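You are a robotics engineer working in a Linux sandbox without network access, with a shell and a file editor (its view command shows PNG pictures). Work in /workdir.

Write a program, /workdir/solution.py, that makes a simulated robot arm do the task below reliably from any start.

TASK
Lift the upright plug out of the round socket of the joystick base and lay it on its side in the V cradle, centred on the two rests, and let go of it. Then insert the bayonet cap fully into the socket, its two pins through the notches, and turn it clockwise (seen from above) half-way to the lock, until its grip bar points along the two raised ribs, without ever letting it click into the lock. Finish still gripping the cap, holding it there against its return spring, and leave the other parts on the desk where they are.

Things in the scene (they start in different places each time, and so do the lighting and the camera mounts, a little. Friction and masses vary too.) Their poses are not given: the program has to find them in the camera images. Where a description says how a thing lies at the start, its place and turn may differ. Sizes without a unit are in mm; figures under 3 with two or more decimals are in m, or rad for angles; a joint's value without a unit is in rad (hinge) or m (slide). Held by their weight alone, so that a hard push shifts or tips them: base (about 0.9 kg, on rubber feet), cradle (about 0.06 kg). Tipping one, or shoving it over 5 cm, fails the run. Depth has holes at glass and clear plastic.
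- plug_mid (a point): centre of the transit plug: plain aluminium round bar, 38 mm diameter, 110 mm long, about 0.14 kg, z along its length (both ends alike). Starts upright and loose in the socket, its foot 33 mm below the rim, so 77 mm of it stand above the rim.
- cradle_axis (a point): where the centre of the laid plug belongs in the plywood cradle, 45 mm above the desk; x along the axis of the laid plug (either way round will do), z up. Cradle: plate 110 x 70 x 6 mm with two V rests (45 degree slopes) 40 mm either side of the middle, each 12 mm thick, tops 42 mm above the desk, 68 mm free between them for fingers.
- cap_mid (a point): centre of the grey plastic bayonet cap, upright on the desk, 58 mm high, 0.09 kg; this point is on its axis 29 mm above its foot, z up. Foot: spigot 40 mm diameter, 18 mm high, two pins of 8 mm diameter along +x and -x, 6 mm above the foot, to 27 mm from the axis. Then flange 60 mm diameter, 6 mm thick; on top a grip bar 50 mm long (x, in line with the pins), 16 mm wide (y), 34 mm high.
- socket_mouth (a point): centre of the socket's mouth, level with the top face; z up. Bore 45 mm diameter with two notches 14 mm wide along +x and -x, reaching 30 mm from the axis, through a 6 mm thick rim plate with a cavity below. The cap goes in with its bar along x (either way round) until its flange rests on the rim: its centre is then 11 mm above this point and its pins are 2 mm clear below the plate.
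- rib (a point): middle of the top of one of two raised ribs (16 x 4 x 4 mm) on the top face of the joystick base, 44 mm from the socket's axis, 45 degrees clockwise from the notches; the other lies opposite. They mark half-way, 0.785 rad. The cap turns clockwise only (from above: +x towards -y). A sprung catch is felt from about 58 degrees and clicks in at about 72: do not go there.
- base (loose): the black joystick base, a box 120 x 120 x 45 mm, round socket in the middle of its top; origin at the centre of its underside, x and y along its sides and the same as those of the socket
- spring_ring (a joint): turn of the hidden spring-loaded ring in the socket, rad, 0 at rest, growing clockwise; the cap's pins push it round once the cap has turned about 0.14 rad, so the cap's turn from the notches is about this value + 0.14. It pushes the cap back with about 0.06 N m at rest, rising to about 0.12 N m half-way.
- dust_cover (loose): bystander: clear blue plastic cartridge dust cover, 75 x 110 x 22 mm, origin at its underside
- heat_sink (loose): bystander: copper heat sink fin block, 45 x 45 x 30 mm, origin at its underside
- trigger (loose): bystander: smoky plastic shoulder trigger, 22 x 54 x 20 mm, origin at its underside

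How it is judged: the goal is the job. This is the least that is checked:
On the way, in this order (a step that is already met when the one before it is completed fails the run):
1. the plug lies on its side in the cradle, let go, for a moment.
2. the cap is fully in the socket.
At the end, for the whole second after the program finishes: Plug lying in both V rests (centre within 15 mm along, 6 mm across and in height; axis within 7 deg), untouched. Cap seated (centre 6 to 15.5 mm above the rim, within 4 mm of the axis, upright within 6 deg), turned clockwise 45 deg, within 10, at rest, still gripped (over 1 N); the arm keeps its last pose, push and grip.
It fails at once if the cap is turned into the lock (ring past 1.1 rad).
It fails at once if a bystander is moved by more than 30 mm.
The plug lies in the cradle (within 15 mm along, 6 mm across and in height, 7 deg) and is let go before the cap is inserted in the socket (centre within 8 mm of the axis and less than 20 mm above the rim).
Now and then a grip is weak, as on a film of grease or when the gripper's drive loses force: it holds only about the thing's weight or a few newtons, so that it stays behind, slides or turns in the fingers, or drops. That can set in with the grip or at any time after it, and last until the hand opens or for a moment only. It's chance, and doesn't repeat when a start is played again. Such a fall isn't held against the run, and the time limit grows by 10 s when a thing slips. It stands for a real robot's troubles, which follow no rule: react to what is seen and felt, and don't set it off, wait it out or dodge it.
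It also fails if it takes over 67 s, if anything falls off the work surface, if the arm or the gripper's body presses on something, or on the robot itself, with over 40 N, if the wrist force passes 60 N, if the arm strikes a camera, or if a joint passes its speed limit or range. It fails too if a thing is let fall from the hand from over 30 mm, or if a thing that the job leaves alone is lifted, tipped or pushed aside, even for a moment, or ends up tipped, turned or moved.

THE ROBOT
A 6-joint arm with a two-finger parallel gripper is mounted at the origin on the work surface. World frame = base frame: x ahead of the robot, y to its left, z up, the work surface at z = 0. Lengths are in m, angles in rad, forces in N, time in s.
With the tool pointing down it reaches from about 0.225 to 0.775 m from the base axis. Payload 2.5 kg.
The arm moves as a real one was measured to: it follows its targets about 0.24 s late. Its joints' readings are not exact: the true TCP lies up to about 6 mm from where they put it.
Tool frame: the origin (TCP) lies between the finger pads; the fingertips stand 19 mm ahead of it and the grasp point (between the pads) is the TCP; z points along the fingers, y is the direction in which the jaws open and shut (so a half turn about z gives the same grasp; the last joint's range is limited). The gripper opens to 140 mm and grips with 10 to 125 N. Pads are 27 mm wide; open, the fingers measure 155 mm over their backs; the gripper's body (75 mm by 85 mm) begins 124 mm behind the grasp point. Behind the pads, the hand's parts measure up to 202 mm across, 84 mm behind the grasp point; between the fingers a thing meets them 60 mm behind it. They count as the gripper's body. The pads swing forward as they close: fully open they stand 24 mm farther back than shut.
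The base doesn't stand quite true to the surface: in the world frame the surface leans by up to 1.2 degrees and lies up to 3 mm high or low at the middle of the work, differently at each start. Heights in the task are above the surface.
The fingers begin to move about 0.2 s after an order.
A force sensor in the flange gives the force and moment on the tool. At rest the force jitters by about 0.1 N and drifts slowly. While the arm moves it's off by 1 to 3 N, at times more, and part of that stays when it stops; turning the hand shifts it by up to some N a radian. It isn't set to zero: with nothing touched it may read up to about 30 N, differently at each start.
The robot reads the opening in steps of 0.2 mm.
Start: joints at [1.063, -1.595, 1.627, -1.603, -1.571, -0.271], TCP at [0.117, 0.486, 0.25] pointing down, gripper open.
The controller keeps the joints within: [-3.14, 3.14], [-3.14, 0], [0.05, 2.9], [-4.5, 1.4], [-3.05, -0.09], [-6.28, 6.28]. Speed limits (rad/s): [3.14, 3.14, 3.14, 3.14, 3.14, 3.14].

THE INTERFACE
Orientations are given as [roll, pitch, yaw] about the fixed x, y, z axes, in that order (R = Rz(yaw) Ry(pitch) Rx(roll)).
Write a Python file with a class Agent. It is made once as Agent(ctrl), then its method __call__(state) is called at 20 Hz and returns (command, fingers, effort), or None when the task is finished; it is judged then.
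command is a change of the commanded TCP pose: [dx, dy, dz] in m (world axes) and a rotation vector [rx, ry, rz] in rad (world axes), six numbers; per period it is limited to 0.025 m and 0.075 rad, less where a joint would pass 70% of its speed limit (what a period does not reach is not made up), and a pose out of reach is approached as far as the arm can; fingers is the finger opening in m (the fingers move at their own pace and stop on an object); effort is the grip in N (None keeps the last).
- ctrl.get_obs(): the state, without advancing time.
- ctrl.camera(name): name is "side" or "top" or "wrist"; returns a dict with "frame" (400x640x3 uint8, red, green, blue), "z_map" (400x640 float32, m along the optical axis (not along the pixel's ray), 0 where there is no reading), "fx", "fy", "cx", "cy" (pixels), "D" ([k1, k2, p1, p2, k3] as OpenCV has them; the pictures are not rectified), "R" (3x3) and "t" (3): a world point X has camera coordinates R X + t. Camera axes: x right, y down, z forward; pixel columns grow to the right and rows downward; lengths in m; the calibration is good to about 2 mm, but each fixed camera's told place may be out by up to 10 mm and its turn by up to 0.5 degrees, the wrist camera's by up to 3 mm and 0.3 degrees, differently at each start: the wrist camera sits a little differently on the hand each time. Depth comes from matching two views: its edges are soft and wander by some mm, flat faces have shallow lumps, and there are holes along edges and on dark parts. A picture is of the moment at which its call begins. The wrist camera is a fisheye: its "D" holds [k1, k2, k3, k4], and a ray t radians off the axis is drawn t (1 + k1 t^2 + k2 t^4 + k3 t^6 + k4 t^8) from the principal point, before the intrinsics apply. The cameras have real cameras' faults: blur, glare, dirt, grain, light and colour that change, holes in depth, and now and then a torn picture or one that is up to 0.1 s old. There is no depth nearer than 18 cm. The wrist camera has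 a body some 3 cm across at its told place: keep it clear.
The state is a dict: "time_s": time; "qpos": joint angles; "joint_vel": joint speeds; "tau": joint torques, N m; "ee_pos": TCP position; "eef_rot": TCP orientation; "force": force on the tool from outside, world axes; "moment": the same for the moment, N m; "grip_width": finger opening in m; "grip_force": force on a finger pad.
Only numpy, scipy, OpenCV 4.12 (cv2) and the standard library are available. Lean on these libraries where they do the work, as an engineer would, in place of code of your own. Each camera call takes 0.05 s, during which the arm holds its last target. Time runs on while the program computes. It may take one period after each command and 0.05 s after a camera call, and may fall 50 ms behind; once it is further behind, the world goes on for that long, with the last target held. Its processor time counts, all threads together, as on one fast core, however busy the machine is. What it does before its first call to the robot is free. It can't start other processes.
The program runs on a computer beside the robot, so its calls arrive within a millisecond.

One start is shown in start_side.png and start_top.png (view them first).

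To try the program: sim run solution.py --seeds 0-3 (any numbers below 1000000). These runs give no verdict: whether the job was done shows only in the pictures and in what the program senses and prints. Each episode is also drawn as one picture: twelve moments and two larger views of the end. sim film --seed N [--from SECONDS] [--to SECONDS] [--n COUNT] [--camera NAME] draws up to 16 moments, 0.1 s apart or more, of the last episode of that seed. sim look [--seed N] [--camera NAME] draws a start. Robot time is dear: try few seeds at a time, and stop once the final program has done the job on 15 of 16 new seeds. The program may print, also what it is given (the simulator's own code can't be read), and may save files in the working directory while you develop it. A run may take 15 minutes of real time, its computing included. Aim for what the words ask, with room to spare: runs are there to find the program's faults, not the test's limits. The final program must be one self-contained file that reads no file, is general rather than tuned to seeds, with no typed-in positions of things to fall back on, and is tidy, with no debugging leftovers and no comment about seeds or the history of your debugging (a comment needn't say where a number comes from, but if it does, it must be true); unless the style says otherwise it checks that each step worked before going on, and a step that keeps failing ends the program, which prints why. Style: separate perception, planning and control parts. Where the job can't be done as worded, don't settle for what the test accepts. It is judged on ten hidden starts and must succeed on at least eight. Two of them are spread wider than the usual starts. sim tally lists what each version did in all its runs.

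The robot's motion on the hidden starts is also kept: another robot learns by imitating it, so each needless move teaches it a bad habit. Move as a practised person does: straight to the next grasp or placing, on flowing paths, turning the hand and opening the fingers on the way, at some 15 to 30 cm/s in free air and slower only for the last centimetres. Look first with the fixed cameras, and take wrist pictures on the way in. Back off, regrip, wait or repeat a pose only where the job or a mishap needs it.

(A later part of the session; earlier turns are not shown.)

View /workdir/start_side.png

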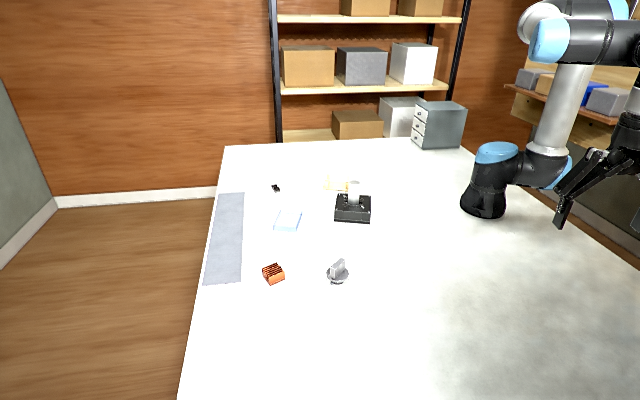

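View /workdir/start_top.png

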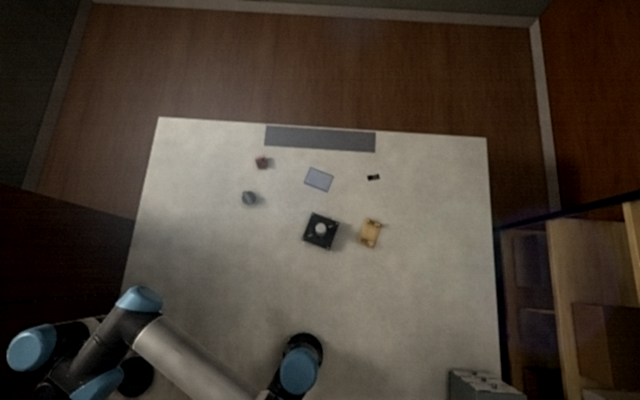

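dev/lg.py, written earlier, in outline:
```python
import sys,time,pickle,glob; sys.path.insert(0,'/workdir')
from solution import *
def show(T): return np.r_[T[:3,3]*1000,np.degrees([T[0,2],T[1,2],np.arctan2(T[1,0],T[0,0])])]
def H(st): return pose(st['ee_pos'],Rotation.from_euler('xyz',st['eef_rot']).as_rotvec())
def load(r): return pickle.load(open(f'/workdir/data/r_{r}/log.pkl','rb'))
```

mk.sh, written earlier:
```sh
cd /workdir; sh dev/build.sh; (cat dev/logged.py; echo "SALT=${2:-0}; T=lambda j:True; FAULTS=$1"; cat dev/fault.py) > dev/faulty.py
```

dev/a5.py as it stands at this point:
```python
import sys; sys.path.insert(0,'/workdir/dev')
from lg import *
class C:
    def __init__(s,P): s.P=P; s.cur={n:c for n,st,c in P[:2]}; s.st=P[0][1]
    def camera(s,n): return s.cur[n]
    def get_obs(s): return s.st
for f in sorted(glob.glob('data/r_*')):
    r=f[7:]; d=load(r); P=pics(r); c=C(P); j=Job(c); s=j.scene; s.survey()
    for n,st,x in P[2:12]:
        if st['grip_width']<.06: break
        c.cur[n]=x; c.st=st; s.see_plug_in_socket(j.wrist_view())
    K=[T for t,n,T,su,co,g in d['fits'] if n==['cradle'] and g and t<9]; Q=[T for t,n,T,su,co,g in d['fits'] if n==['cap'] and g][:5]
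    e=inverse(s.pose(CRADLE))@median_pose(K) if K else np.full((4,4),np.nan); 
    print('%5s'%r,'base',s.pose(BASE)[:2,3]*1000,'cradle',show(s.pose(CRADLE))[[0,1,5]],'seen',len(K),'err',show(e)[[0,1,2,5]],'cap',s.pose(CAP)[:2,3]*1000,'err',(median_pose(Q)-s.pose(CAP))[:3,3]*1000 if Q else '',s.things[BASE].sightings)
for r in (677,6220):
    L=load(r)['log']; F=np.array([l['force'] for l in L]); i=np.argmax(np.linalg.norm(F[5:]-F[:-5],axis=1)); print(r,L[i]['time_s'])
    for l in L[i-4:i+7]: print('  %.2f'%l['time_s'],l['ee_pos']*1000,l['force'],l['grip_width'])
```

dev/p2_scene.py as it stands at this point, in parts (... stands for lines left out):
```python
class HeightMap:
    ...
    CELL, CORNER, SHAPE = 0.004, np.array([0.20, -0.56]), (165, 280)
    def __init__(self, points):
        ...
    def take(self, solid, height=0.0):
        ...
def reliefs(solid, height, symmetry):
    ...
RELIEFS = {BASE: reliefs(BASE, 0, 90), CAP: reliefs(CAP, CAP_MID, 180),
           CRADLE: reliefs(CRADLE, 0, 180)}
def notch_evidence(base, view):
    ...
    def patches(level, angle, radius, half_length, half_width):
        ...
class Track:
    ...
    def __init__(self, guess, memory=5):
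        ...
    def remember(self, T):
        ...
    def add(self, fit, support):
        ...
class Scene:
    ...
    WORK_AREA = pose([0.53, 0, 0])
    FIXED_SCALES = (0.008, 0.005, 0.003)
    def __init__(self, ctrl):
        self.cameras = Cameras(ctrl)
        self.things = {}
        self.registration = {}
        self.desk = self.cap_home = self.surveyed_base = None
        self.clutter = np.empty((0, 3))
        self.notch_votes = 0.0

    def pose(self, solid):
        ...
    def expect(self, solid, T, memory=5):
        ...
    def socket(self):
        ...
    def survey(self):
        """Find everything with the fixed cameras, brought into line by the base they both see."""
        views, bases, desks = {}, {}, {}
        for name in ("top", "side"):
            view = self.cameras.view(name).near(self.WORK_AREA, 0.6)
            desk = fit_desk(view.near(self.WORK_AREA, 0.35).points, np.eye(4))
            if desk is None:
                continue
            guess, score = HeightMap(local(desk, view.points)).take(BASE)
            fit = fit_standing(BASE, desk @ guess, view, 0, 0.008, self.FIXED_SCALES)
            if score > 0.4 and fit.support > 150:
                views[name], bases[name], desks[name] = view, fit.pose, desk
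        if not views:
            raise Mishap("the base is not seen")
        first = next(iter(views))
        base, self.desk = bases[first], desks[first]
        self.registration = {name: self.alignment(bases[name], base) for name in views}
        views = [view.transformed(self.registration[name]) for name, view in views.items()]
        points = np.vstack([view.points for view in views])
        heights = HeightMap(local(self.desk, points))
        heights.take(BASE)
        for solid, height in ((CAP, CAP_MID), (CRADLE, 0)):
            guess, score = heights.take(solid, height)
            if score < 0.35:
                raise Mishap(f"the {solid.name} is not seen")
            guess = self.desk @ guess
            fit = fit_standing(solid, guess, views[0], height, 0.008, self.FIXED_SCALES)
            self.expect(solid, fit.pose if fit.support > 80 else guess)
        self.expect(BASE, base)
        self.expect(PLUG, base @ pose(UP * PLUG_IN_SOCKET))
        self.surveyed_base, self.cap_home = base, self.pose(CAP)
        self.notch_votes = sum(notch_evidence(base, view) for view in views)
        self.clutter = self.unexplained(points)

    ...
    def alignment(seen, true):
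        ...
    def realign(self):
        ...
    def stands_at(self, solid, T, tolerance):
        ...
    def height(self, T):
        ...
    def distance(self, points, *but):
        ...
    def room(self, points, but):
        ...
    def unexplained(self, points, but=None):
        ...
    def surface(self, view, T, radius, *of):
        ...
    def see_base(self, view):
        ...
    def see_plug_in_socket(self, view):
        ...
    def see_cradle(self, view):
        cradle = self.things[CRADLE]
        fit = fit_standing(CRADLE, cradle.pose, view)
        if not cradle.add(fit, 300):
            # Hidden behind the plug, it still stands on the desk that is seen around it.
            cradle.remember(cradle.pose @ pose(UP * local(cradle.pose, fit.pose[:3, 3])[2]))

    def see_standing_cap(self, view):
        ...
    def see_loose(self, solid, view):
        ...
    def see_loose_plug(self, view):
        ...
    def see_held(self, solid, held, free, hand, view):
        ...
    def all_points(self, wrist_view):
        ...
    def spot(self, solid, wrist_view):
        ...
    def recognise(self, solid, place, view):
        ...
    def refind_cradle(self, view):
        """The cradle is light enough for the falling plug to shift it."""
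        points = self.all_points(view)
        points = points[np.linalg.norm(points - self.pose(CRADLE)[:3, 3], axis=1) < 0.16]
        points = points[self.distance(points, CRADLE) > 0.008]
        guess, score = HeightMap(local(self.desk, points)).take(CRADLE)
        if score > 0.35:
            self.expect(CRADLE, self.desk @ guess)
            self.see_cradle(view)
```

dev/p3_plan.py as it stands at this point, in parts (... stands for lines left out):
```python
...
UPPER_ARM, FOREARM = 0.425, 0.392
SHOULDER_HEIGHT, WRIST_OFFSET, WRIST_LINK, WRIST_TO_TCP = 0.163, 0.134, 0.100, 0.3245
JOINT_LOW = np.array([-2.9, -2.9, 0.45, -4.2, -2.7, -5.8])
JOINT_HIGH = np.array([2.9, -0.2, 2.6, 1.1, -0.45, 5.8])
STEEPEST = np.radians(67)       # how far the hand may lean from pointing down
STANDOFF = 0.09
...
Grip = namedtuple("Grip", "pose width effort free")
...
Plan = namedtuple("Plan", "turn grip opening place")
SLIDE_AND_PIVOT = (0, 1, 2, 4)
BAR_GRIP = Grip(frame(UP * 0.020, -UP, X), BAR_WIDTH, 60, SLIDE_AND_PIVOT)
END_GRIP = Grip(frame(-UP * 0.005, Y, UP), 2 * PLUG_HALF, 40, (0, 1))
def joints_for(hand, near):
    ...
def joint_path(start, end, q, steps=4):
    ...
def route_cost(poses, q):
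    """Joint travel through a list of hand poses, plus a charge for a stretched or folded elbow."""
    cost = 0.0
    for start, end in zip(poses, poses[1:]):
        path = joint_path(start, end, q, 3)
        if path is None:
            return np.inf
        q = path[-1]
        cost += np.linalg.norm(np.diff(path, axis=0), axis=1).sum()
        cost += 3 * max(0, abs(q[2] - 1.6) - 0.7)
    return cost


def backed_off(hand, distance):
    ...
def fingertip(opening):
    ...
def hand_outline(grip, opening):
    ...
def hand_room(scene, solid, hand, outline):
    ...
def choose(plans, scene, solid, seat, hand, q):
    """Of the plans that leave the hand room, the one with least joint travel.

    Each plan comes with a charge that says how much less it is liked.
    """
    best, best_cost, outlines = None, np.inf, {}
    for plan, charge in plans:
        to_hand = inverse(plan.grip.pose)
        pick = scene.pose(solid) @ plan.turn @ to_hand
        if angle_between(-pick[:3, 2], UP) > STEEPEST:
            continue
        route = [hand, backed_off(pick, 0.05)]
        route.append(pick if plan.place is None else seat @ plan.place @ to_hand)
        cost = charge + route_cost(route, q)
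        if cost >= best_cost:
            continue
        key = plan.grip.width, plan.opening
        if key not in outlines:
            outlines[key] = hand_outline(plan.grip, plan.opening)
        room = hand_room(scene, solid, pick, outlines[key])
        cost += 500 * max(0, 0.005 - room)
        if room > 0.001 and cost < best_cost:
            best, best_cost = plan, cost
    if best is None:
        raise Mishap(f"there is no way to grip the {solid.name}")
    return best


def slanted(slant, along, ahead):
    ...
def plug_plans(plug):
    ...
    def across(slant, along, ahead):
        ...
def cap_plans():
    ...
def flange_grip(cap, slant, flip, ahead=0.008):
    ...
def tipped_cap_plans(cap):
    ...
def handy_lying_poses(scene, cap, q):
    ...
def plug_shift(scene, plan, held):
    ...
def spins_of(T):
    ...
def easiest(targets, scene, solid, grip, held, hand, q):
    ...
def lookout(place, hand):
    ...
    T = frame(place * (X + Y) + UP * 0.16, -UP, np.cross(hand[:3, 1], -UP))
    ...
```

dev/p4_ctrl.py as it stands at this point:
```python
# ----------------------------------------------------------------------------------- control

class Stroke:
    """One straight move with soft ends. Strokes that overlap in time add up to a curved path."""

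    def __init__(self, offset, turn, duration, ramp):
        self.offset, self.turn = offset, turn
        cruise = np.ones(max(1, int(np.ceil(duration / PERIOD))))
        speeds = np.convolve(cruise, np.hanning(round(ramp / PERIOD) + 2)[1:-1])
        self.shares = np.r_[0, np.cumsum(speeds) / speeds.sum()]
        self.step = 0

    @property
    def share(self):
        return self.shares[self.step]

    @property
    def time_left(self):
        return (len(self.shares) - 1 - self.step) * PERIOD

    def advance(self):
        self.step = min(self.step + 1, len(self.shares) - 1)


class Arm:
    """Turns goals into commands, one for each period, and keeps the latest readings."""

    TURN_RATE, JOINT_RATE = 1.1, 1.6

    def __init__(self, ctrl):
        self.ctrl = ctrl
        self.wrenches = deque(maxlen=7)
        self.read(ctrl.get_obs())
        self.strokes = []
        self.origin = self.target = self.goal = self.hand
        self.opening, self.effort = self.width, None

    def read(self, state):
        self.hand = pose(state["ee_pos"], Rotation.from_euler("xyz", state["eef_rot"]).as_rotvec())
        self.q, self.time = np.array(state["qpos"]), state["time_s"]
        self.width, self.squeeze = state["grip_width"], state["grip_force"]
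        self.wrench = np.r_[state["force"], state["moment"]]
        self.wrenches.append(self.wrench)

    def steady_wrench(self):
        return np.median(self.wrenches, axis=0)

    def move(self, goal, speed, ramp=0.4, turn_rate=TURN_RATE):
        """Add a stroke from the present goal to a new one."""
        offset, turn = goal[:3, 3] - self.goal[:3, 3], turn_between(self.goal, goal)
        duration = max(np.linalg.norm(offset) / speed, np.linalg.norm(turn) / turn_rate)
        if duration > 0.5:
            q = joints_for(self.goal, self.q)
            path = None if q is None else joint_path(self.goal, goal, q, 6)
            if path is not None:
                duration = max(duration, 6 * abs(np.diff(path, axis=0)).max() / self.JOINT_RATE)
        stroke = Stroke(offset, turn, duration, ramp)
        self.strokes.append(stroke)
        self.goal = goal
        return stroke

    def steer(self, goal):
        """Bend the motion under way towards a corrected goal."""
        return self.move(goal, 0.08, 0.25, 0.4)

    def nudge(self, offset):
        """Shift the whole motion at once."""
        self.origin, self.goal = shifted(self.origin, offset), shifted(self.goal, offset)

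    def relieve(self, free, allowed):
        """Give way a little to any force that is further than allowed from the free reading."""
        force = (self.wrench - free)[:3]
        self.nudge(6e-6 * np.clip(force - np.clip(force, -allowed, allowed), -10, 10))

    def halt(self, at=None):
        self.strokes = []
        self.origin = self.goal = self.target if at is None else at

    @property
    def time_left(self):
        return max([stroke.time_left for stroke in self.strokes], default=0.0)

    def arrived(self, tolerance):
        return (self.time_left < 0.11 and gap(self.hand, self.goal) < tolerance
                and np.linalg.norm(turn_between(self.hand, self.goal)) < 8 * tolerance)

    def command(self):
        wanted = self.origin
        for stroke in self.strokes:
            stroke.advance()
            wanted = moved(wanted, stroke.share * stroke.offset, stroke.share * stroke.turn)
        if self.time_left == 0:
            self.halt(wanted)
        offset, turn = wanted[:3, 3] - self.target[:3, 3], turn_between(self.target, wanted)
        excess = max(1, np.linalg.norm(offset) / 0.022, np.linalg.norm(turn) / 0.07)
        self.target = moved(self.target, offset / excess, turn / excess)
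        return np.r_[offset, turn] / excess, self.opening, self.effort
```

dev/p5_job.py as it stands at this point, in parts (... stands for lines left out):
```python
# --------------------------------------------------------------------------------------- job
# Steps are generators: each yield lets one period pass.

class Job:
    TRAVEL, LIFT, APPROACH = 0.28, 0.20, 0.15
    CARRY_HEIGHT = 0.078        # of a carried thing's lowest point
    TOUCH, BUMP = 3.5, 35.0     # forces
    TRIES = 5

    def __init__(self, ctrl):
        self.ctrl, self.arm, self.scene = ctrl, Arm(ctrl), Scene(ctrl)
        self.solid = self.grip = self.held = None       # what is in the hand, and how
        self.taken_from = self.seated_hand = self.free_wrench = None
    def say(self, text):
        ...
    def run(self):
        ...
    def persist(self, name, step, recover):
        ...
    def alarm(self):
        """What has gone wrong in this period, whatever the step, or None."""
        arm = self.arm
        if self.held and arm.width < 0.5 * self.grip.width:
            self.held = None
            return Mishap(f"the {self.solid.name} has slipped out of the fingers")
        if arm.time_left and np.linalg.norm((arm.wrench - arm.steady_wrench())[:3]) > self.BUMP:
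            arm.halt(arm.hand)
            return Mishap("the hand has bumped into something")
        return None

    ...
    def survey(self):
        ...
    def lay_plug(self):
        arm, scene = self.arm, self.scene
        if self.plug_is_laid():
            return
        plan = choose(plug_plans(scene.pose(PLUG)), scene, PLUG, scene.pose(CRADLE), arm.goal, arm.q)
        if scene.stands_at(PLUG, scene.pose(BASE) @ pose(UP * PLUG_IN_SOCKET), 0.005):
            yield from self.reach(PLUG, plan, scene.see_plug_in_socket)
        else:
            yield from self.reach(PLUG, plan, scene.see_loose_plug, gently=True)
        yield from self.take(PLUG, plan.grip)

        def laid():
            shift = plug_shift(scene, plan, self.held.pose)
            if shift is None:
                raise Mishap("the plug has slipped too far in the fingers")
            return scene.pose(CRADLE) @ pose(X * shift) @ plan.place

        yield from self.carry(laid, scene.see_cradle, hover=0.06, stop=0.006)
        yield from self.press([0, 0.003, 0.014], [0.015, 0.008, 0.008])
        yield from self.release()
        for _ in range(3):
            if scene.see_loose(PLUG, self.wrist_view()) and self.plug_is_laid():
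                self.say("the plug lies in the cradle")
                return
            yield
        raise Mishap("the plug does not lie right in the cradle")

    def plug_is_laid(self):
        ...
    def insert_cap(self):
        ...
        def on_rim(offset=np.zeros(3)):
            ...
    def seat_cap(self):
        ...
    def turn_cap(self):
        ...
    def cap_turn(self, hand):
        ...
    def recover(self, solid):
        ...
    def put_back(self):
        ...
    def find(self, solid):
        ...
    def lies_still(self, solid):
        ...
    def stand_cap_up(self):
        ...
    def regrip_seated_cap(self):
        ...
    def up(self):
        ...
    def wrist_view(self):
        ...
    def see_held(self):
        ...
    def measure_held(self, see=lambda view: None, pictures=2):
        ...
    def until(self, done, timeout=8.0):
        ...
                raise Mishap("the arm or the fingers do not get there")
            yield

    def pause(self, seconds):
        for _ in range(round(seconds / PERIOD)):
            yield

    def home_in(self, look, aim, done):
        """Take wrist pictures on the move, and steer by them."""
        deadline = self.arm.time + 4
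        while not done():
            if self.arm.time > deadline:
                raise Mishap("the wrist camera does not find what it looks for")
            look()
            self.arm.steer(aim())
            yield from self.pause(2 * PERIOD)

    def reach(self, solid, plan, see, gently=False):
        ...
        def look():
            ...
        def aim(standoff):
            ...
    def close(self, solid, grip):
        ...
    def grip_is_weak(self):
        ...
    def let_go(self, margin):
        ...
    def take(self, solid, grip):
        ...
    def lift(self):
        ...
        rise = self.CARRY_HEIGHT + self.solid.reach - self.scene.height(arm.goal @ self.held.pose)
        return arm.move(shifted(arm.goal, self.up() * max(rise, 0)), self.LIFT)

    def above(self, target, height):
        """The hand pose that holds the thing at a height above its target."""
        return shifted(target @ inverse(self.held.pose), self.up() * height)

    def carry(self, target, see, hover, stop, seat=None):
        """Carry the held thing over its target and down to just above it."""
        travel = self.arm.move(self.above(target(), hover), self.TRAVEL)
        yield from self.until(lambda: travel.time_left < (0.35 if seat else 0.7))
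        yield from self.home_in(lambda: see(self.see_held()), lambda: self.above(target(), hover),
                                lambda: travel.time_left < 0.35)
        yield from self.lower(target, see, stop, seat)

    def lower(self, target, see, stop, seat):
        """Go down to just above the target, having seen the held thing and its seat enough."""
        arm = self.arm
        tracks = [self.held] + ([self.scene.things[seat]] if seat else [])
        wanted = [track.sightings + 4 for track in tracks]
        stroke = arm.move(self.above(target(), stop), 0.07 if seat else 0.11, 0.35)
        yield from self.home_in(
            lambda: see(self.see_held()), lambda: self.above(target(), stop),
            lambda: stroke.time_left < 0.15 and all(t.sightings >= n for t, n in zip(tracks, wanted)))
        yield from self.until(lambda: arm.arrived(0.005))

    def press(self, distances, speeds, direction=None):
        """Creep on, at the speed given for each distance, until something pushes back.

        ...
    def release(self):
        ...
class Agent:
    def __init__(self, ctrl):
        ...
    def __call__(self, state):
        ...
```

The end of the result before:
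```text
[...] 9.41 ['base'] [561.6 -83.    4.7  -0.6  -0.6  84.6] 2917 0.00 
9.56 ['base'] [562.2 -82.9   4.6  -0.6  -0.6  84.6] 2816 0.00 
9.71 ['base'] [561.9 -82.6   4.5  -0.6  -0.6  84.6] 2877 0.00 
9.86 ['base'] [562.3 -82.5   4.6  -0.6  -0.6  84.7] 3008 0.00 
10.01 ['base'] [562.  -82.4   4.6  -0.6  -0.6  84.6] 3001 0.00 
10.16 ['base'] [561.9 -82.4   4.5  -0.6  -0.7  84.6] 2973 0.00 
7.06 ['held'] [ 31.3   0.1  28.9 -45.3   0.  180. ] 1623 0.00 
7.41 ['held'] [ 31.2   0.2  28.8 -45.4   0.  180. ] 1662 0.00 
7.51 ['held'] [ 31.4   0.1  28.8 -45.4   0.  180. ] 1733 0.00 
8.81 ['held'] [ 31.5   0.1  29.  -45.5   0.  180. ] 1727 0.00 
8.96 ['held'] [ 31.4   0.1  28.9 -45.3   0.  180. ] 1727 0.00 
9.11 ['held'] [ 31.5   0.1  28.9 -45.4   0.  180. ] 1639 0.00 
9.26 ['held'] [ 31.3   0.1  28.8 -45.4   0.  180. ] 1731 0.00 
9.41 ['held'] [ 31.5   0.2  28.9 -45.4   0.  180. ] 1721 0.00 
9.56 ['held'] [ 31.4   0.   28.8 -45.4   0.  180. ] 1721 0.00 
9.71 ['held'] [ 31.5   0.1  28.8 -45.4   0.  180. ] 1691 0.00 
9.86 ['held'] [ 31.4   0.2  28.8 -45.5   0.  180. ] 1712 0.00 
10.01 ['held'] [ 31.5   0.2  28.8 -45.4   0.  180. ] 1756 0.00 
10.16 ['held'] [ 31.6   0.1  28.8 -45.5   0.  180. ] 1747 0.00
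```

```bash
cd /workdir; cat > dev/a6.py <<'E'
import sys; sys.path.insert(0,'/workdir/dev')
from lg import *
exec(open('dev/a5.py').read().split('for f in')[0])
E_=[]
for f in sorted(glob.glob('data/r_*')):
    r=f[7:]; d=load(r); P=pics(r); c=C(P); j=Job(c); s=j.scene; s.survey(); V={n:s.cameras.view(n) for n in('top','side')}
    for n,st,x in P[2:12]:
        if st['grip_width']<.06: break
        c.cur[n]=x; c.st=st; s.see_plug_in_socket(j.wrist_view())
    K=[T for t,n,T,su,co,g in d['fits'] if n==['cradle'] and g and t<9 and su>450]
    if not K: continue
    row=[]
    for n in V:
        fit=fit_standing(CRADLE,s.pose(CRADLE),V[n].transformed(s.registration[n]),0,.008,s.FIXED_SCALES); e=show(inverse(median_pose(K))@fit.pose)[[0,1,5]]; e[2]=(e[2]+90)%180-90; row.append(np.r_[e,fit.support])
    print('%5s'%r,len(K),round(s.pose(CRADLE)[1,3],2),*row); E_.append(row)
E_=np.array(E_); w=E_[:,:,3:]
for n,e in(('top',E_[:,0]),('side',E_[:,1]),('mean',E_.mean(1)),('wmean',(E_*w).sum(1)/w.sum(1))): print(n,np.sqrt((e**2).mean(0))[:3],abs(e).max(0)[:3])
E
OPENBLAS_NUM_THREADS=1 python3 dev/a6.py
```

```text
 1455 4 0.17 [ -1.   -2.2  -4.1 191. ] [ -5.1  -1.4   1.5 260. ]
 1941 5 0.26 [ -4.7  -4.7  -0.  196. ] [  0.1  -0.9  -1.3 285. ]
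 2030 3 -0.26 [  2.5   9.3  -6.6 180. ] [  3.3   8.3  -9.  116. ]
 2160 4 -0.29 [ -1.3  -6.5   1.9 208. ] [ -0.9  -2.1   4.  112. ]
  227 4 0.3 [  0.8  -0.2  -3.6 214. ] [ -4.    2.1  -0.5 363. ]
 2455 2 -0.29 [ -2.   -6.2   1.  219. ] [-0.4  2.6  1.1 88. ]
 2781 1 -0.14 [  4.5   0.2   2.7 181. ] [  1.3  -0.5   1.  109. ]
 2897 2 -0.33 [  1.6  -2.7  -6.9 185. ] [  0.9  -1.8   2.3 117. ]
 3179 1 0.22 [ -5.7  -1.6  -1.  169. ] [ -3.9  -0.8   0.8 332. ]
 3945 1 -0.25 [  1.6  -0.1  -2.6 234. ] [ 2.  -1.4  1.4 72. ]
 6569 5 0.19 [  5.    4.1  -1.4 222. ] [  0.4   1.9  -0.4 374. ]
  677 1 0.19 [  0.8   5.4   1.5 217. ] [ -0.1   6.6  -2.7 302. ]
  747 5 0.28 [  5.    3.4  -3.3 215. ] [  6.6   1.9  -0.7 359. ]
top [3.3 4.5 3.5] [5.7 9.3 6.9]
side [3.  3.3 3. ] [6.6 8.3 9. ]
mean [2.9 3.6 2.6] [5.8 8.8 7.8]
wmean [2.9 3.8 2.6] [6.  8.9 7.5]
```

```bash
cd /workdir; python3 - <<'E'
s=open('dev/p2_scene.py').read()
s=s.replace('''            fit = fit_standing(solid, guess, views[0], height, 0.008, self.FIXED_SCALES)
            self.expect(solid, fit.pose if fit.support > 80 else guess)
''','''            fits = [fit_standing(solid, guess, v, height, 0.008, self.FIXED_SCALES) for v in views]
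            self.expect(solid, median_pose([f.pose for f in fits if f.support > 70] or [guess]))
''')
s=s.replace('''        if not cradle.add(fit, 300):
            # Hidden behind the plug, it still stands on the desk that is seen around it.
            cradle.remember(cradle.pose @ pose(UP * local(cradle.pose, fit.pose[:3, 3])[2]))
''','''        if not cradle.history:
            cradle.remember(cradle.pose)
        cradle.add(fit, 300)
        # Even when the plug hides it, it stands on the desk that is seen around it.
        self.cradle_footing.append(fit.pose[:3, 3])
        sunk = np.median(local(cradle.pose, np.array(self.cradle_footing))[:, 2])
        cradle.pose = cradle.pose @ pose(UP * sunk)
''')
s=s.replace('''        self.notch_votes = 0.0
''','''        self.cradle_footing = deque(maxlen=5)
        self.notch_votes = 0.0
''')
s=s.replace('''            self.expect(CRADLE, self.desk @ guess)
            self.see_cradle(view)''','''            self.expect(CRADLE, self.desk @ guess)
            self.things[CRADLE].add(fit_standing(CRADLE, self.pose(CRADLE), view), 300)''')
open('dev/p2_scene.py','w').write(s)

s=open('dev/p3_plan.py').read()
s=s.replace('''        route.append(pick if plan.place is None else seat @ plan.place @ to_hand)
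''','''        if plan.place is None:
            route.append(pick)
        else:
            route += [backed_off(seat @ plan.place @ to_hand, d) for d in (STANDOFF, 0)]
''')
s=s.replace("cost += 3 * max(0, abs(q[2] - 1.6) - 0.7)","cost += 2 * max(0, abs(q[2] - 1.6) - 0.7)")
open('dev/p3_plan.py','w').write(s)

s=open('dev/p4_ctrl.py').read()
s=s.replace("TURN_RATE, JOINT_RATE = 1.1, 1.6","TURN_RATE, JOINT_RATE = 1.25, 1.7").replace("deque(maxlen=7)","deque(maxlen=11)")
open('dev/p4_ctrl.py','w').write(s)

s=open('dev/p5_job.py').read()
a=s.index("    def carry(self"); b=s.index("    def lower(self")
s=s[:a]+'''    def carry(self, target, see, hover, stop, seat=None):
        """Carry the held thing over and down to just above its target, watching it on the way.

        A slanting hand comes in along its fingers, which keeps the target in the camera's view.
        """
        def over():
            hand = self.above(target(), hover)
            return shifted(hand, -1.3 * hover * hand[:3, 2] * (X + Y))

        travel = self.arm.move(over(), self.TRAVEL)
        yield from self.pause(0.2)
        for time_left, interval in ((0.9, 0.25), (0.35, 0.1)):
            yield from self.home_in(lambda: see(self.see_held()), over,
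                                    lambda: travel.time_left < time_left, interval)
        yield from self.lower(target, see, stop, seat)

'''+s[b:]
s=s.replace('''    def home_in(self, look, aim, done):''','''    def home_in(self, look, aim, done, interval=0.1):''').replace("yield from self.pause(2 * PERIOD)","yield from self.pause(interval)").replace("deadline = self.arm.time + 4\n        while not done():\n            if self.arm.time > deadline:\n                raise Mishap(\"the wrist","deadline = self.arm.time + 1.5 * self.arm.time_left + 2\n        while not done():\n            if self.arm.time > deadline:\n                raise Mishap(\"the wrist")
s=s.replace("CARRY_HEIGHT = 0.078 ","CARRY_HEIGHT = 0.085 ").replace("hover=0.06, stop=0.006","hover=0.07, stop=0.006").replace("0.07 if seat else 0.11","0.07 if seat else 0.14")
s=s.replace("TOUCH, BUMP = 3.5, 35.0","TOUCH, BUMP = 3.5, 17.0")
s=s.replace("        if arm.time_left and np.linalg.norm(","        moving = gap(arm.target, arm.hand) > 0.01\n        if moving and np.linalg.norm(")
open('dev/p5_job.py','w').write(s)
E
sh dev/mk.sh "[]"; cat >> dev/faulty.py <<'E'

_sock=Scene.socket
Scene.socket=lambda s: _sock(s)@pose(np.array([.003,.0028,0])*(JOB[0].seated_hand is None))
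E
sim run dev/faulty.py --seeds 17-18;  sim run dev/logged.py --seeds 8-10
```

```text
seed 17: ran (35.57 s, 0.97 s of it while the program computed)
  peaks (forces smoothed over 0.04 s; joint_speed as a share of its limit): {'wrist_N': 24.09, 'joint_speed': 0.24}
  printed:
     10.8 s  the plug lies in the cradle
     19.5 s  the cap has met the rim
     21.2 s  the cap has met the rim
     23.0 s  the cap has met the rim
     24.8 s  the cap has met the rim
     26.6 s  the cap has met the rim
     28.4 s  the cap has met the rim
     31.6 s  the cap is seated
     33.7 s  holding the cap turned 44.7 degrees clockwise, its centre 11.3 mm above the rim
    /workdir/data/r_6220
seed 18: ran (31.16 s, 0.71 s of it while the program computed)
  peaks (forces smoothed over 0.04 s; joint_speed as a share of its limit): {'wrist_N': 19.66, 'joint_speed': 0.43}
  printed:
     10.6 s  the plug lies in the cradle
     17.0 s  the cap has met the rim
     18.9 s  the cap has met the rim
     20.7 s  the cap has met the rim
     22.5 s  the cap has met the rim
     24.2 s  the cap has met the rim
     27.4 s  the cap is seated
     29.5 s  holding the cap turned 44.9 degrees clockwise, its centre 11.3 mm above the rim
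    /workdir/data/r_2781
seed 17 drawn, picture: /workdir/pics/film_36_17.png
seed 18 drawn, picture: /workdir/pics/film_36_18.png
2 run
seed 8: ran (23.0 s, 0.55 s of it while the program computed)
  peaks (forces smoothed over 0.04 s; joint_speed as a share of its limit): {'wrist_N': 17.35, 'joint_speed': 0.38}
  printed:
     10.3 s  the plug lies in the cradle
     19.3 s  the cap is seated
     21.4 s  holding the cap turned 44.0 degrees clockwise, its centre 11.4 mm above the rim
    /workdir/data/r_302
seed 9: ran (56.71 s, 0.96 s of it while the program computed)
  peaks (forces smoothed over 0.04 s; joint_speed as a share of its limit): {'wrist_N': 48.44, 'joint_speed': 0.34}
  printed:
     10.6 s  the plug lies in the cradle
     19.8 s  the cap has met the rim
     22.7 s  the cap has met the rim
     25.5 s  the cap has met the rim
     28.3 s  the cap has met the rim
     31.1 s  the cap has met the rim
     34.0 s  the cap has met the rim
     36.8 s  the cap has met the rim
     39.6 s  trying to insert the cap: the cap does not go in
     52.7 s  the cap is seated
     54.8 s  holding the cap turned 44.5 degrees clockwise, its centre 11.4 mm above the rim
    /workdir/data/r_2447
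seed 10: ran (23.67 s, 0.62 s of it while the program computed)
  peaks (forces smoothed over 0.04 s; joint_speed as a share of its limit): {'wrist_N': 11.96, 'joint_speed': 0.31}
  printed:
     10.4 s  the plug lies in the cradle
     19.9 s  the cap is seated
     22.0 s  holding the cap turned 44.3 degrees clockwise, its centre 11.4 mm above the rim
    /workdir/data/r_2030
seed 8 drawn, picture: /workdir/pics/film_39_8.png
seed 9 drawn, picture: /workdir/pics/film_39_9.png
seed 10 drawn, picture: /workdir/pics/film_39_10.png
3 run
```

```bash
cd /workdir; python3 dev/lg.py fits 2447 15 26 | grep -v "'cap'"; python3 dev/lg.py log 2447 17.6 22.8 | awk 'NR%3==0' | cut -c1-130; python3 dev/lg.py pics 2447 14 23; for r in 6220 2781 302 2447 2030; do echo $r; python3 dev/lg.py fits $r 5 9.5 | grep cradle | grep -v REJ; python3 dev/lg.py fits $r 9.5 12 | grep plug; done
```

View /workdir/pics/a.png

```text
15.56 ['base'] [ 457.6 -108.5    5.1    0.6    0.4   13.5] 0 1.00 REJ
15.86 ['base'] [ 457.6 -108.5    5.1    0.6    0.4   13.5] 0 1.00 REJ
16.16 ['base'] [ 457.6 -108.5    5.1    0.6    0.4   13.5] 0 1.00 REJ
16.46 ['base'] [ 457.6 -108.5    5.7    0.3    0.6   13.5] 0 1.00 REJ
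16.61 ['base'] [ 457.6 -108.5    5.7    0.3    0.6   13.5] 0 1.00 REJ
16.76 ['base'] [ 457.6 -108.5    5.6    0.3    0.7   13.5] 0 1.00 REJ
16.91 ['base'] [ 457.3 -112.2    5.9    0.3    0.8   14. ] 371 0.00 REJ
17.06 ['base'] [ 456.5 -112.2    5.8    0.4    0.7   13.8] 868 0.00 
17.21 ['base'] [ 457.  -116.1    5.5    0.3    0.7   13.3] 969 0.00 
17.36 ['base'] [ 455.6 -113.9    5.5    0.3    0.8   13.5] 924 0.00 
17.51 ['base'] [ 455.3 -113.9    5.4    0.3    0.8   13.5] 1243 0.00 
17.66 ['base'] [ 455.1 -113.8    5.3    0.3    0.8   13.9] 1601 0.00 
17.81 ['base'] [ 454.9 -113.2    5.3    0.4    0.9   13.8] 1870 0.00 
17.96 ['base'] [ 454.7 -113.     5.3    0.4    0.9   13.5] 1898 0.00 
18.11 ['base'] [ 454.5 -112.9    5.3    0.4    0.9   13.6] 2103 0.00 
20.51 ['base'] [ 454.6 -113.     5.4    0.4    0.8   13.8] 2346 0.00 
20.66 ['base'] [ 454.6 -113.     5.3    0.4    0.8   13.6] 2307 0.00 
20.81 ['base'] [ 454.6 -112.6    5.3    0.4    0.8   13.8] 2289 0.00 
20.96 ['base'] [ 454.8 -113.5    5.3    0.4    0.8   13.8] 2241 0.00 
23.36 ['base'] [ 454.2 -112.6    5.4    0.4    0.8   14.1] 2267 0.00 
23.51 ['base'] [ 454.4 -112.7    5.4    0.4    0.8   13.5] 2272 0.00 
23.66 ['base'] [ 454.1 -112.8    5.4    0.4    0.8   13.9] 2377 0.00 
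23.81 ['base'] [ 454.1 -112.3    5.3    0.4    0.8   13.6] 2276 0.00 
15.56 ['held'] [ 0.6  0.9 20.5 -0.2  0.   0. ] 495 0.00 
15.86 ['held'] [ 0.6  0.6 20.5 -0.1  0.   0. ] 499 0.00 
16.16 ['held'] [ 0.6  0.9 20.5 -0.2  0.   0. ] 488 0.00 
16.46 ['held'] [ 0.6  0.4 20.4  0.   0.   0. ] 497 0.00 
16.61 ['held'] [ 0.6  0.7 20.4  0.1  0.   0. ] 486 0.00 
16.76 ['held'] [ 0.6  0.8 20.5 -0.1  0.   0. ] 487 0.00 
16.91 ['held'] [ 0.1  1.5 18.5 -0.2  0.   0. ] 412 0.01 
17.06 ['held'] [-0.4  2.3 18.4  0.   0.   0. ] 416 0.00 
17.21 ['held'] [-0.4  2.4 18.4  0.5  0.   0. ] 424 0.00 
17.36 ['held'] [-0.2  2.1 18.5 -0.   0.   0. ] 417 0.00 
17.51 ['held'] [ 0.5  3.1 18.8 -1.2  0.   0. ] 388 0.02 
17.66 ['held'] [-0.1  2.6 18.6  0.   0.   0. ] 421 0.01 
17.81 ['held'] [ 0.2  3.3 18.6 -0.4  0.   0. ] 405 0.01 
17.96 ['held'] [ 0.   2.4 18.4 -0.2  0.   0. ] 415 0.01 
18.11 ['held'] [-0.1  2.3 18.4  0.   0.   0. ] 417 0.01 
19.61 ['held'] [ 0.2  3.5 18.4  0.1  0.   0. ] 468 0.00 
19.71 ['held'] [ 0.1  2.7 18.5 -0.6  0.   0. ] 452 0.00 
20.51 ['held'] [ 0.7  4.1 18.7 -1.2  0.   0. ] 405 0.02 
20.66 ['held'] [-0.   3.2 18.6 -0.4  0.   0. ] 432 0.00 
20.81 ['held'] [  4.6   6.3  23.7 -13.9   0.    0. ] 482 0.05 
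20.96 ['held'] [ 0.6  4.3 18.7 -1.1  0.   0. ] 429 0.01 
22.46 ['held'] [ 0.4  3.  18.5 -0.3  0.   0. ] 459 0.00 
22.56 ['held'] [ 0.5  2.9 18.4 -0.9  0.   0. ] 461 0.00 
23.36 ['held'] [-0.2  2.8 18.5 -0.2  0.   0. ] 423 0.00 
23.51 ['held'] [-0.2  2.6 18.5  0.1  0.   0. ] 407 0.00 
23.66 ['held'] [ 0.4  4.  18.7 -0.8  0.   0. ] 413 0.02 
23.81 ['held'] [ 0.5  3.5 18.7 -0.4  0.   0. ] 441 0.01 
25.31 ['held'] [ 0.3  3.1 18.5 -0.3  0.   0. ] 459 0.00 
25.41 ['held'] [ 0.4  3.2 18.3 -0.7  0.   0. ] 439 0.00 
17.76 [ 459.5 -103.6  128.8] [ -3.1  -6.3 -12.5] yaw 14.5 [-6.  -5.7 -3.4] mz 0.127 w 12.9 g 65.4 cpu 0
17.96 [ 457.2 -108.5  121. ] [ -1.5  -1.3 -14. ] yaw 13.7 [-5.4 -4.4 -3.6] mz 0.126 w 12.9 g 65.4 cpu 62
18.21 [ 456.  -109.7  110.6] [-0.7 -0.2 -7.5] yaw 13.6 [-6.1 -5.3 -4. ] mz 0.145 w 12.9 g 65.4 cpu 0
18.36 [ 455.5 -109.8  106.1] [-0.5 -0.2 -5.3] yaw 13.6 [-6.4 -4.5 -4.6] mz 0.140 w 12.9 g 65.4 cpu 0
18.51 [ 455.3 -109.9  103.3] [-0.2 -0.1 -4.8] yaw 13.5 [-6.3 -4.5 -4.5] mz 0.134 w 12.9 g 65.4 cpu 0
18.66 [ 455.1 -109.9  100.6] [-0.  -0.1 -3.8] yaw 13.5 [-6.1 -4.7 -5. ] mz 0.132 w 12.9 g 65.4 cpu 0
18.81 [ 455.  -110.    98.5] [ 0.  -0.1 -3.3] yaw 13.5 [-6.  -4.4 -3.4] mz 0.131 w 12.9 g 65.4 cpu 0
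18.96 [ 455.  -110.    96.7] [ 0.  -0.1 -3.4] yaw 13.5 [-6.1 -5.1 -3.4] mz 0.144 w 12.9 g 65.4 cpu 0
19.11 [ 455.  -110.    94.9] [ 0.  -0.1 -4.5] yaw 13.5 [-5.9 -5.2 -3.9] mz 0.154 w 12.9 g 65.4 cpu 0
19.26 [ 455.  -110.1   92.7] [ 0.  -0.1 -5.3] yaw 13.5 [-5.  -5.  -4.9] mz 0.135 w 12.9 g 65.4 cpu 0
19.41 [ 455.  -110.1   89.9] [ 0.  -0.1 -5.5] yaw 13.5 [-5.8 -4.9 -4.6] mz 0.134 w 12.9 g 65.4 cpu 0
19.56 [ 454.9 -110.    87. ] [ 0.  -0.2 -4.7] yaw 13.5 [-6.7 -3.9 -3.1] mz 0.123 w 12.9 g 65.5 cpu 0
19.81 [ 455.3 -110.2   85.6] [-0.3  0.   1. ] yaw 13.5 [-18.5   1.9  26.7] mz 0.055 w 12.9 g 68.6 cpu 0
19.96 [ 455.2 -110.    86. ] [-0.1 -0.1  6.9] yaw 13.5 [-8.3 -1.8  1.3] mz 0.092 w 12.9 g 66.1 cpu 0
20.11 [ 454.9 -109.9   88.5] [ 0.2 -0.  11.3] yaw 13.5 [-6.  -5.  -5.1] mz 0.133 w 12.9 g 65.4 cpu 0
20.26 [ 455. -110.   94.] [0.1 0.1 8.1] yaw 13.5 [-5.9 -5.1 -5.2] mz 0.136 w 12.9 g 65.4 cpu 0
20.41 [ 455.1 -110.    99. ] [-0.   0.1  3.1] yaw 13.5 [-6.3 -4.  -4.5] mz 0.143 w 12.9 g 65.4 cpu 0
20.61 [ 455.1 -109.9  101.4] [-0.1  0.4  0.8] yaw 13.5 [-5.7 -5.2 -4.6] mz 0.137 w 12.9 g 65.4 cpu 0
20.81 [ 455.  -109.7  102. ] [-0.4  1.3  0.7] yaw 13.5 [-5.6 -5.5 -4.7] mz 0.136 w 12.9 g 65.4 cpu 66
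21.06 [ 454.7 -108.8  102.4] [-0.4  0.8  0.5] yaw 13.6 [-5.7 -5.2 -5.1] mz 0.140 w 12.9 g 65.4 cpu 0
21.21 [ 454.5 -108.3  102.6] [-0.4  0.7 -1.6] yaw 13.7 [-5.8 -5.1 -6.4] mz 0.138 w 12.9 g 65.4 cpu 0
21.36 [ 454.3 -107.9  102.2] [-0.2  0.3 -3.6] yaw 13.7 [-5.9 -4.9 -4.7] mz 0.132 w 12.9 g 65.4 cpu 0
21.51 [ 454.1 -107.7  100.4] [-0.1  0.  -3.4] yaw 13.7 [-5.9 -4.8 -5.2] mz 0.126 w 12.9 g 65.4 cpu 1
21.66 [ 454.1 -107.7   98.5] [ 0.  -0.  -3.2] yaw 13.7 [-6.4 -4.2 -4.9] mz 0.136 w 12.9 g 65.4 cpu 0
21.81 [ 454.  -107.7   96.8] [ 0.  -0.1 -3.4] yaw 13.7 [-6.3 -4.4 -4.1] mz 0.128 w 12.9 g 65.4 cpu 0
21.96 [ 454.  -107.7   95. ] [ 0.  -0.1 -4.5] yaw 13.7 [-6.2 -4.8 -4.2] mz 0.138 w 12.9 g 65.4 cpu 0
22.11 [ 454.  -107.7   92.8] [ 0.  -0.1 -5.3] yaw 13.7 [-5.7 -4.5 -4.5] mz 0.131 w 12.9 g 65.4 cpu 0
22.26 [ 454.  -107.8   90.1] [-0.  -0.1 -5.5] yaw 13.7 [-6.5 -4.4 -4.6] mz 0.143 w 12.9 g 65.4 cpu 0
22.41 [ 454.1 -107.9   87.3] [-0.1  0.  -4.9] yaw 13.7 [-5.6 -4.3 -1.6] mz 0.133 w 12.9 g 65.6 cpu 0
22.66 [ 455.1 -108.6   85.9] [-1.1  0.8  1.1] yaw 13.7 [-6.4 -6.6 13.7] mz 0.181 w 12.9 g 67.3 cpu 0
6220
6.88 ['cradle'] [ 513.8 -215.7    4.    -0.5   -0.4  166.8] 339 0.00 
7.18 ['cradle'] [ 513.5 -216.     4.2   -0.4   -0.4  166. ] 403 0.00 
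7.33 ['cradle'] [ 513.3 -216.6    4.1   -0.5   -0.3  166.5] 400 0.00 
7.48 ['cradle'] [ 512.4 -218.3    4.1   -0.4   -0.3  168.2] 373 0.00 
7.63 ['cradle'] [ 512.  -218.9    4.    -0.3   -0.3  169. ] 306 0.00 
10.78 ['plug'] [ 512.  -216.9   47.9  -55.8   13.    59.4] 1782 0.00 
2781
5.83 ['cradle'] [ 453.6 -139.6    6.3   -1.2   -0.   171.3] 305 0.00 
6.13 ['cradle'] [ 453.4 -141.7    6.3   -1.3    0.   168.1] 437 0.00 
6.43 ['cradle'] [ 453.6 -141.9    5.9   -1.3    0.1  169.9] 632 0.00 
6.73 ['cradle'] [ 453.6 -142.5    5.3   -1.3    0.2  169.6] 783 0.00 
7.03 ['cradle'] [ 453.4 -142.     4.4   -1.3    0.1  170.3] 781 0.00 
7.18 ['cradle'] [ 453.8 -142.     4.    -1.3    0.1  170.3] 648 0.00 
7.33 ['cradle'] [ 453.3 -142.1    3.6   -1.3    0.1  169.4] 501 0.00 
7.48 ['cradle'] [ 453.8 -141.6    3.3   -1.3    0.1  170.9] 307 0.00 
10.63 ['plug'] [ 452.9 -141.9   47.2   56.5   -9.7   -4.1] 1793 0.00 
302
6.47 ['cradle'] [ 602.7 -337.3    7.8    0.3    0.9  166.5] 717 0.00 
6.62 ['cradle'] [ 602.8 -337.8    7.3    0.3    0.9  166.1] 945 0.00 
6.78 ['cradle'] [ 602.1 -338.     6.7    0.4    0.8  166. ] 1115 0.00 
6.92 ['cradle'] [ 601.9 -338.     6.1    0.4    0.8  165.9] 1273 0.00 
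7.08 ['cradle'] [ 601.6 -338.     5.6    0.4    0.8  165.9] 1282 0.00 
7.22 ['cradle'] [ 601.4 -338.2    5.     0.4    0.8  166.5] 1028 0.00 
7.38 ['cradle'] [ 601.4 -338.7    4.5    0.4    0.8  165.6] 565 0.00 
10.28 ['plug'] [ 603.1 -337.9   48.6  -55.6   14.  -118. ] 1896 0.00 
2447
6.51 ['cradle'] [ 383.  -325.6    9.4    0.6    0.7   -1.3] 346 0.00 
6.81 ['cradle'] [ 381.6 -327.8    9.6    0.6    0.8   -0.5] 555 0.00 
6.96 ['cradle'] [ 381.7 -327.2    9.5    0.6    0.9   -2.3] 643 0.00 
7.11 ['cradle'] [ 381.5 -326.7    9.2    0.6    1.    -3.1] 692 0.00 
7.26 ['cradle'] [ 380.3 -327.7    8.8    0.7    1.    -1.7] 629 0.00 
7.41 ['cradle'] [ 379.9 -327.6    8.4    0.7    1.1   -1.9] 565 0.00 
7.56 ['cradle'] [ 379.7 -326.9    7.8    0.7    1.1   -2.8] 420 0.00 
10.56 ['plug'] [ 380.6 -326.8   51.2  -57.3    2.2 -127.6] 1883 0.00 
2030
5.63 ['cradle'] [ 558.4 -257.7    4.6    0.9   -0.2   16.5] 684 0.00 
5.93 ['cradle'] [ 558.2 -257.7    4.4    0.8   -0.3   16.3] 843 0.00 
6.23 ['cradle'] [ 557.4 -258.1    3.9    0.8   -0.2   16.3] 1098 0.00 
6.53 ['cradle'] [ 556.8 -258.4    3.2    0.8   -0.1   16.3] 1305 0.00 
6.83 ['cradle'] [ 557.1 -258.1    2.3    0.8   -0.    16.2] 1339 0.00 
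6.98 ['cradle'] [ 556.8 -258.     1.9    0.8    0.    16.4] 1202 0.00 
7.13 ['cradle'] [ 557.2 -257.3    1.5    0.9    0.    16.8] 977 0.00 
7.28 ['cradle'] [ 557.2 -257.9    1.     0.8    0.1   17.6] 698 0.00 
7.43 ['cradle'] [ 556.9 -257.     0.6    0.8    0.1   16. ] 441 0.00 
10.43 ['plug'] [ 556.9 -258.5   44.7  -54.9  -16.5 -175.3] 1899 0.00
```

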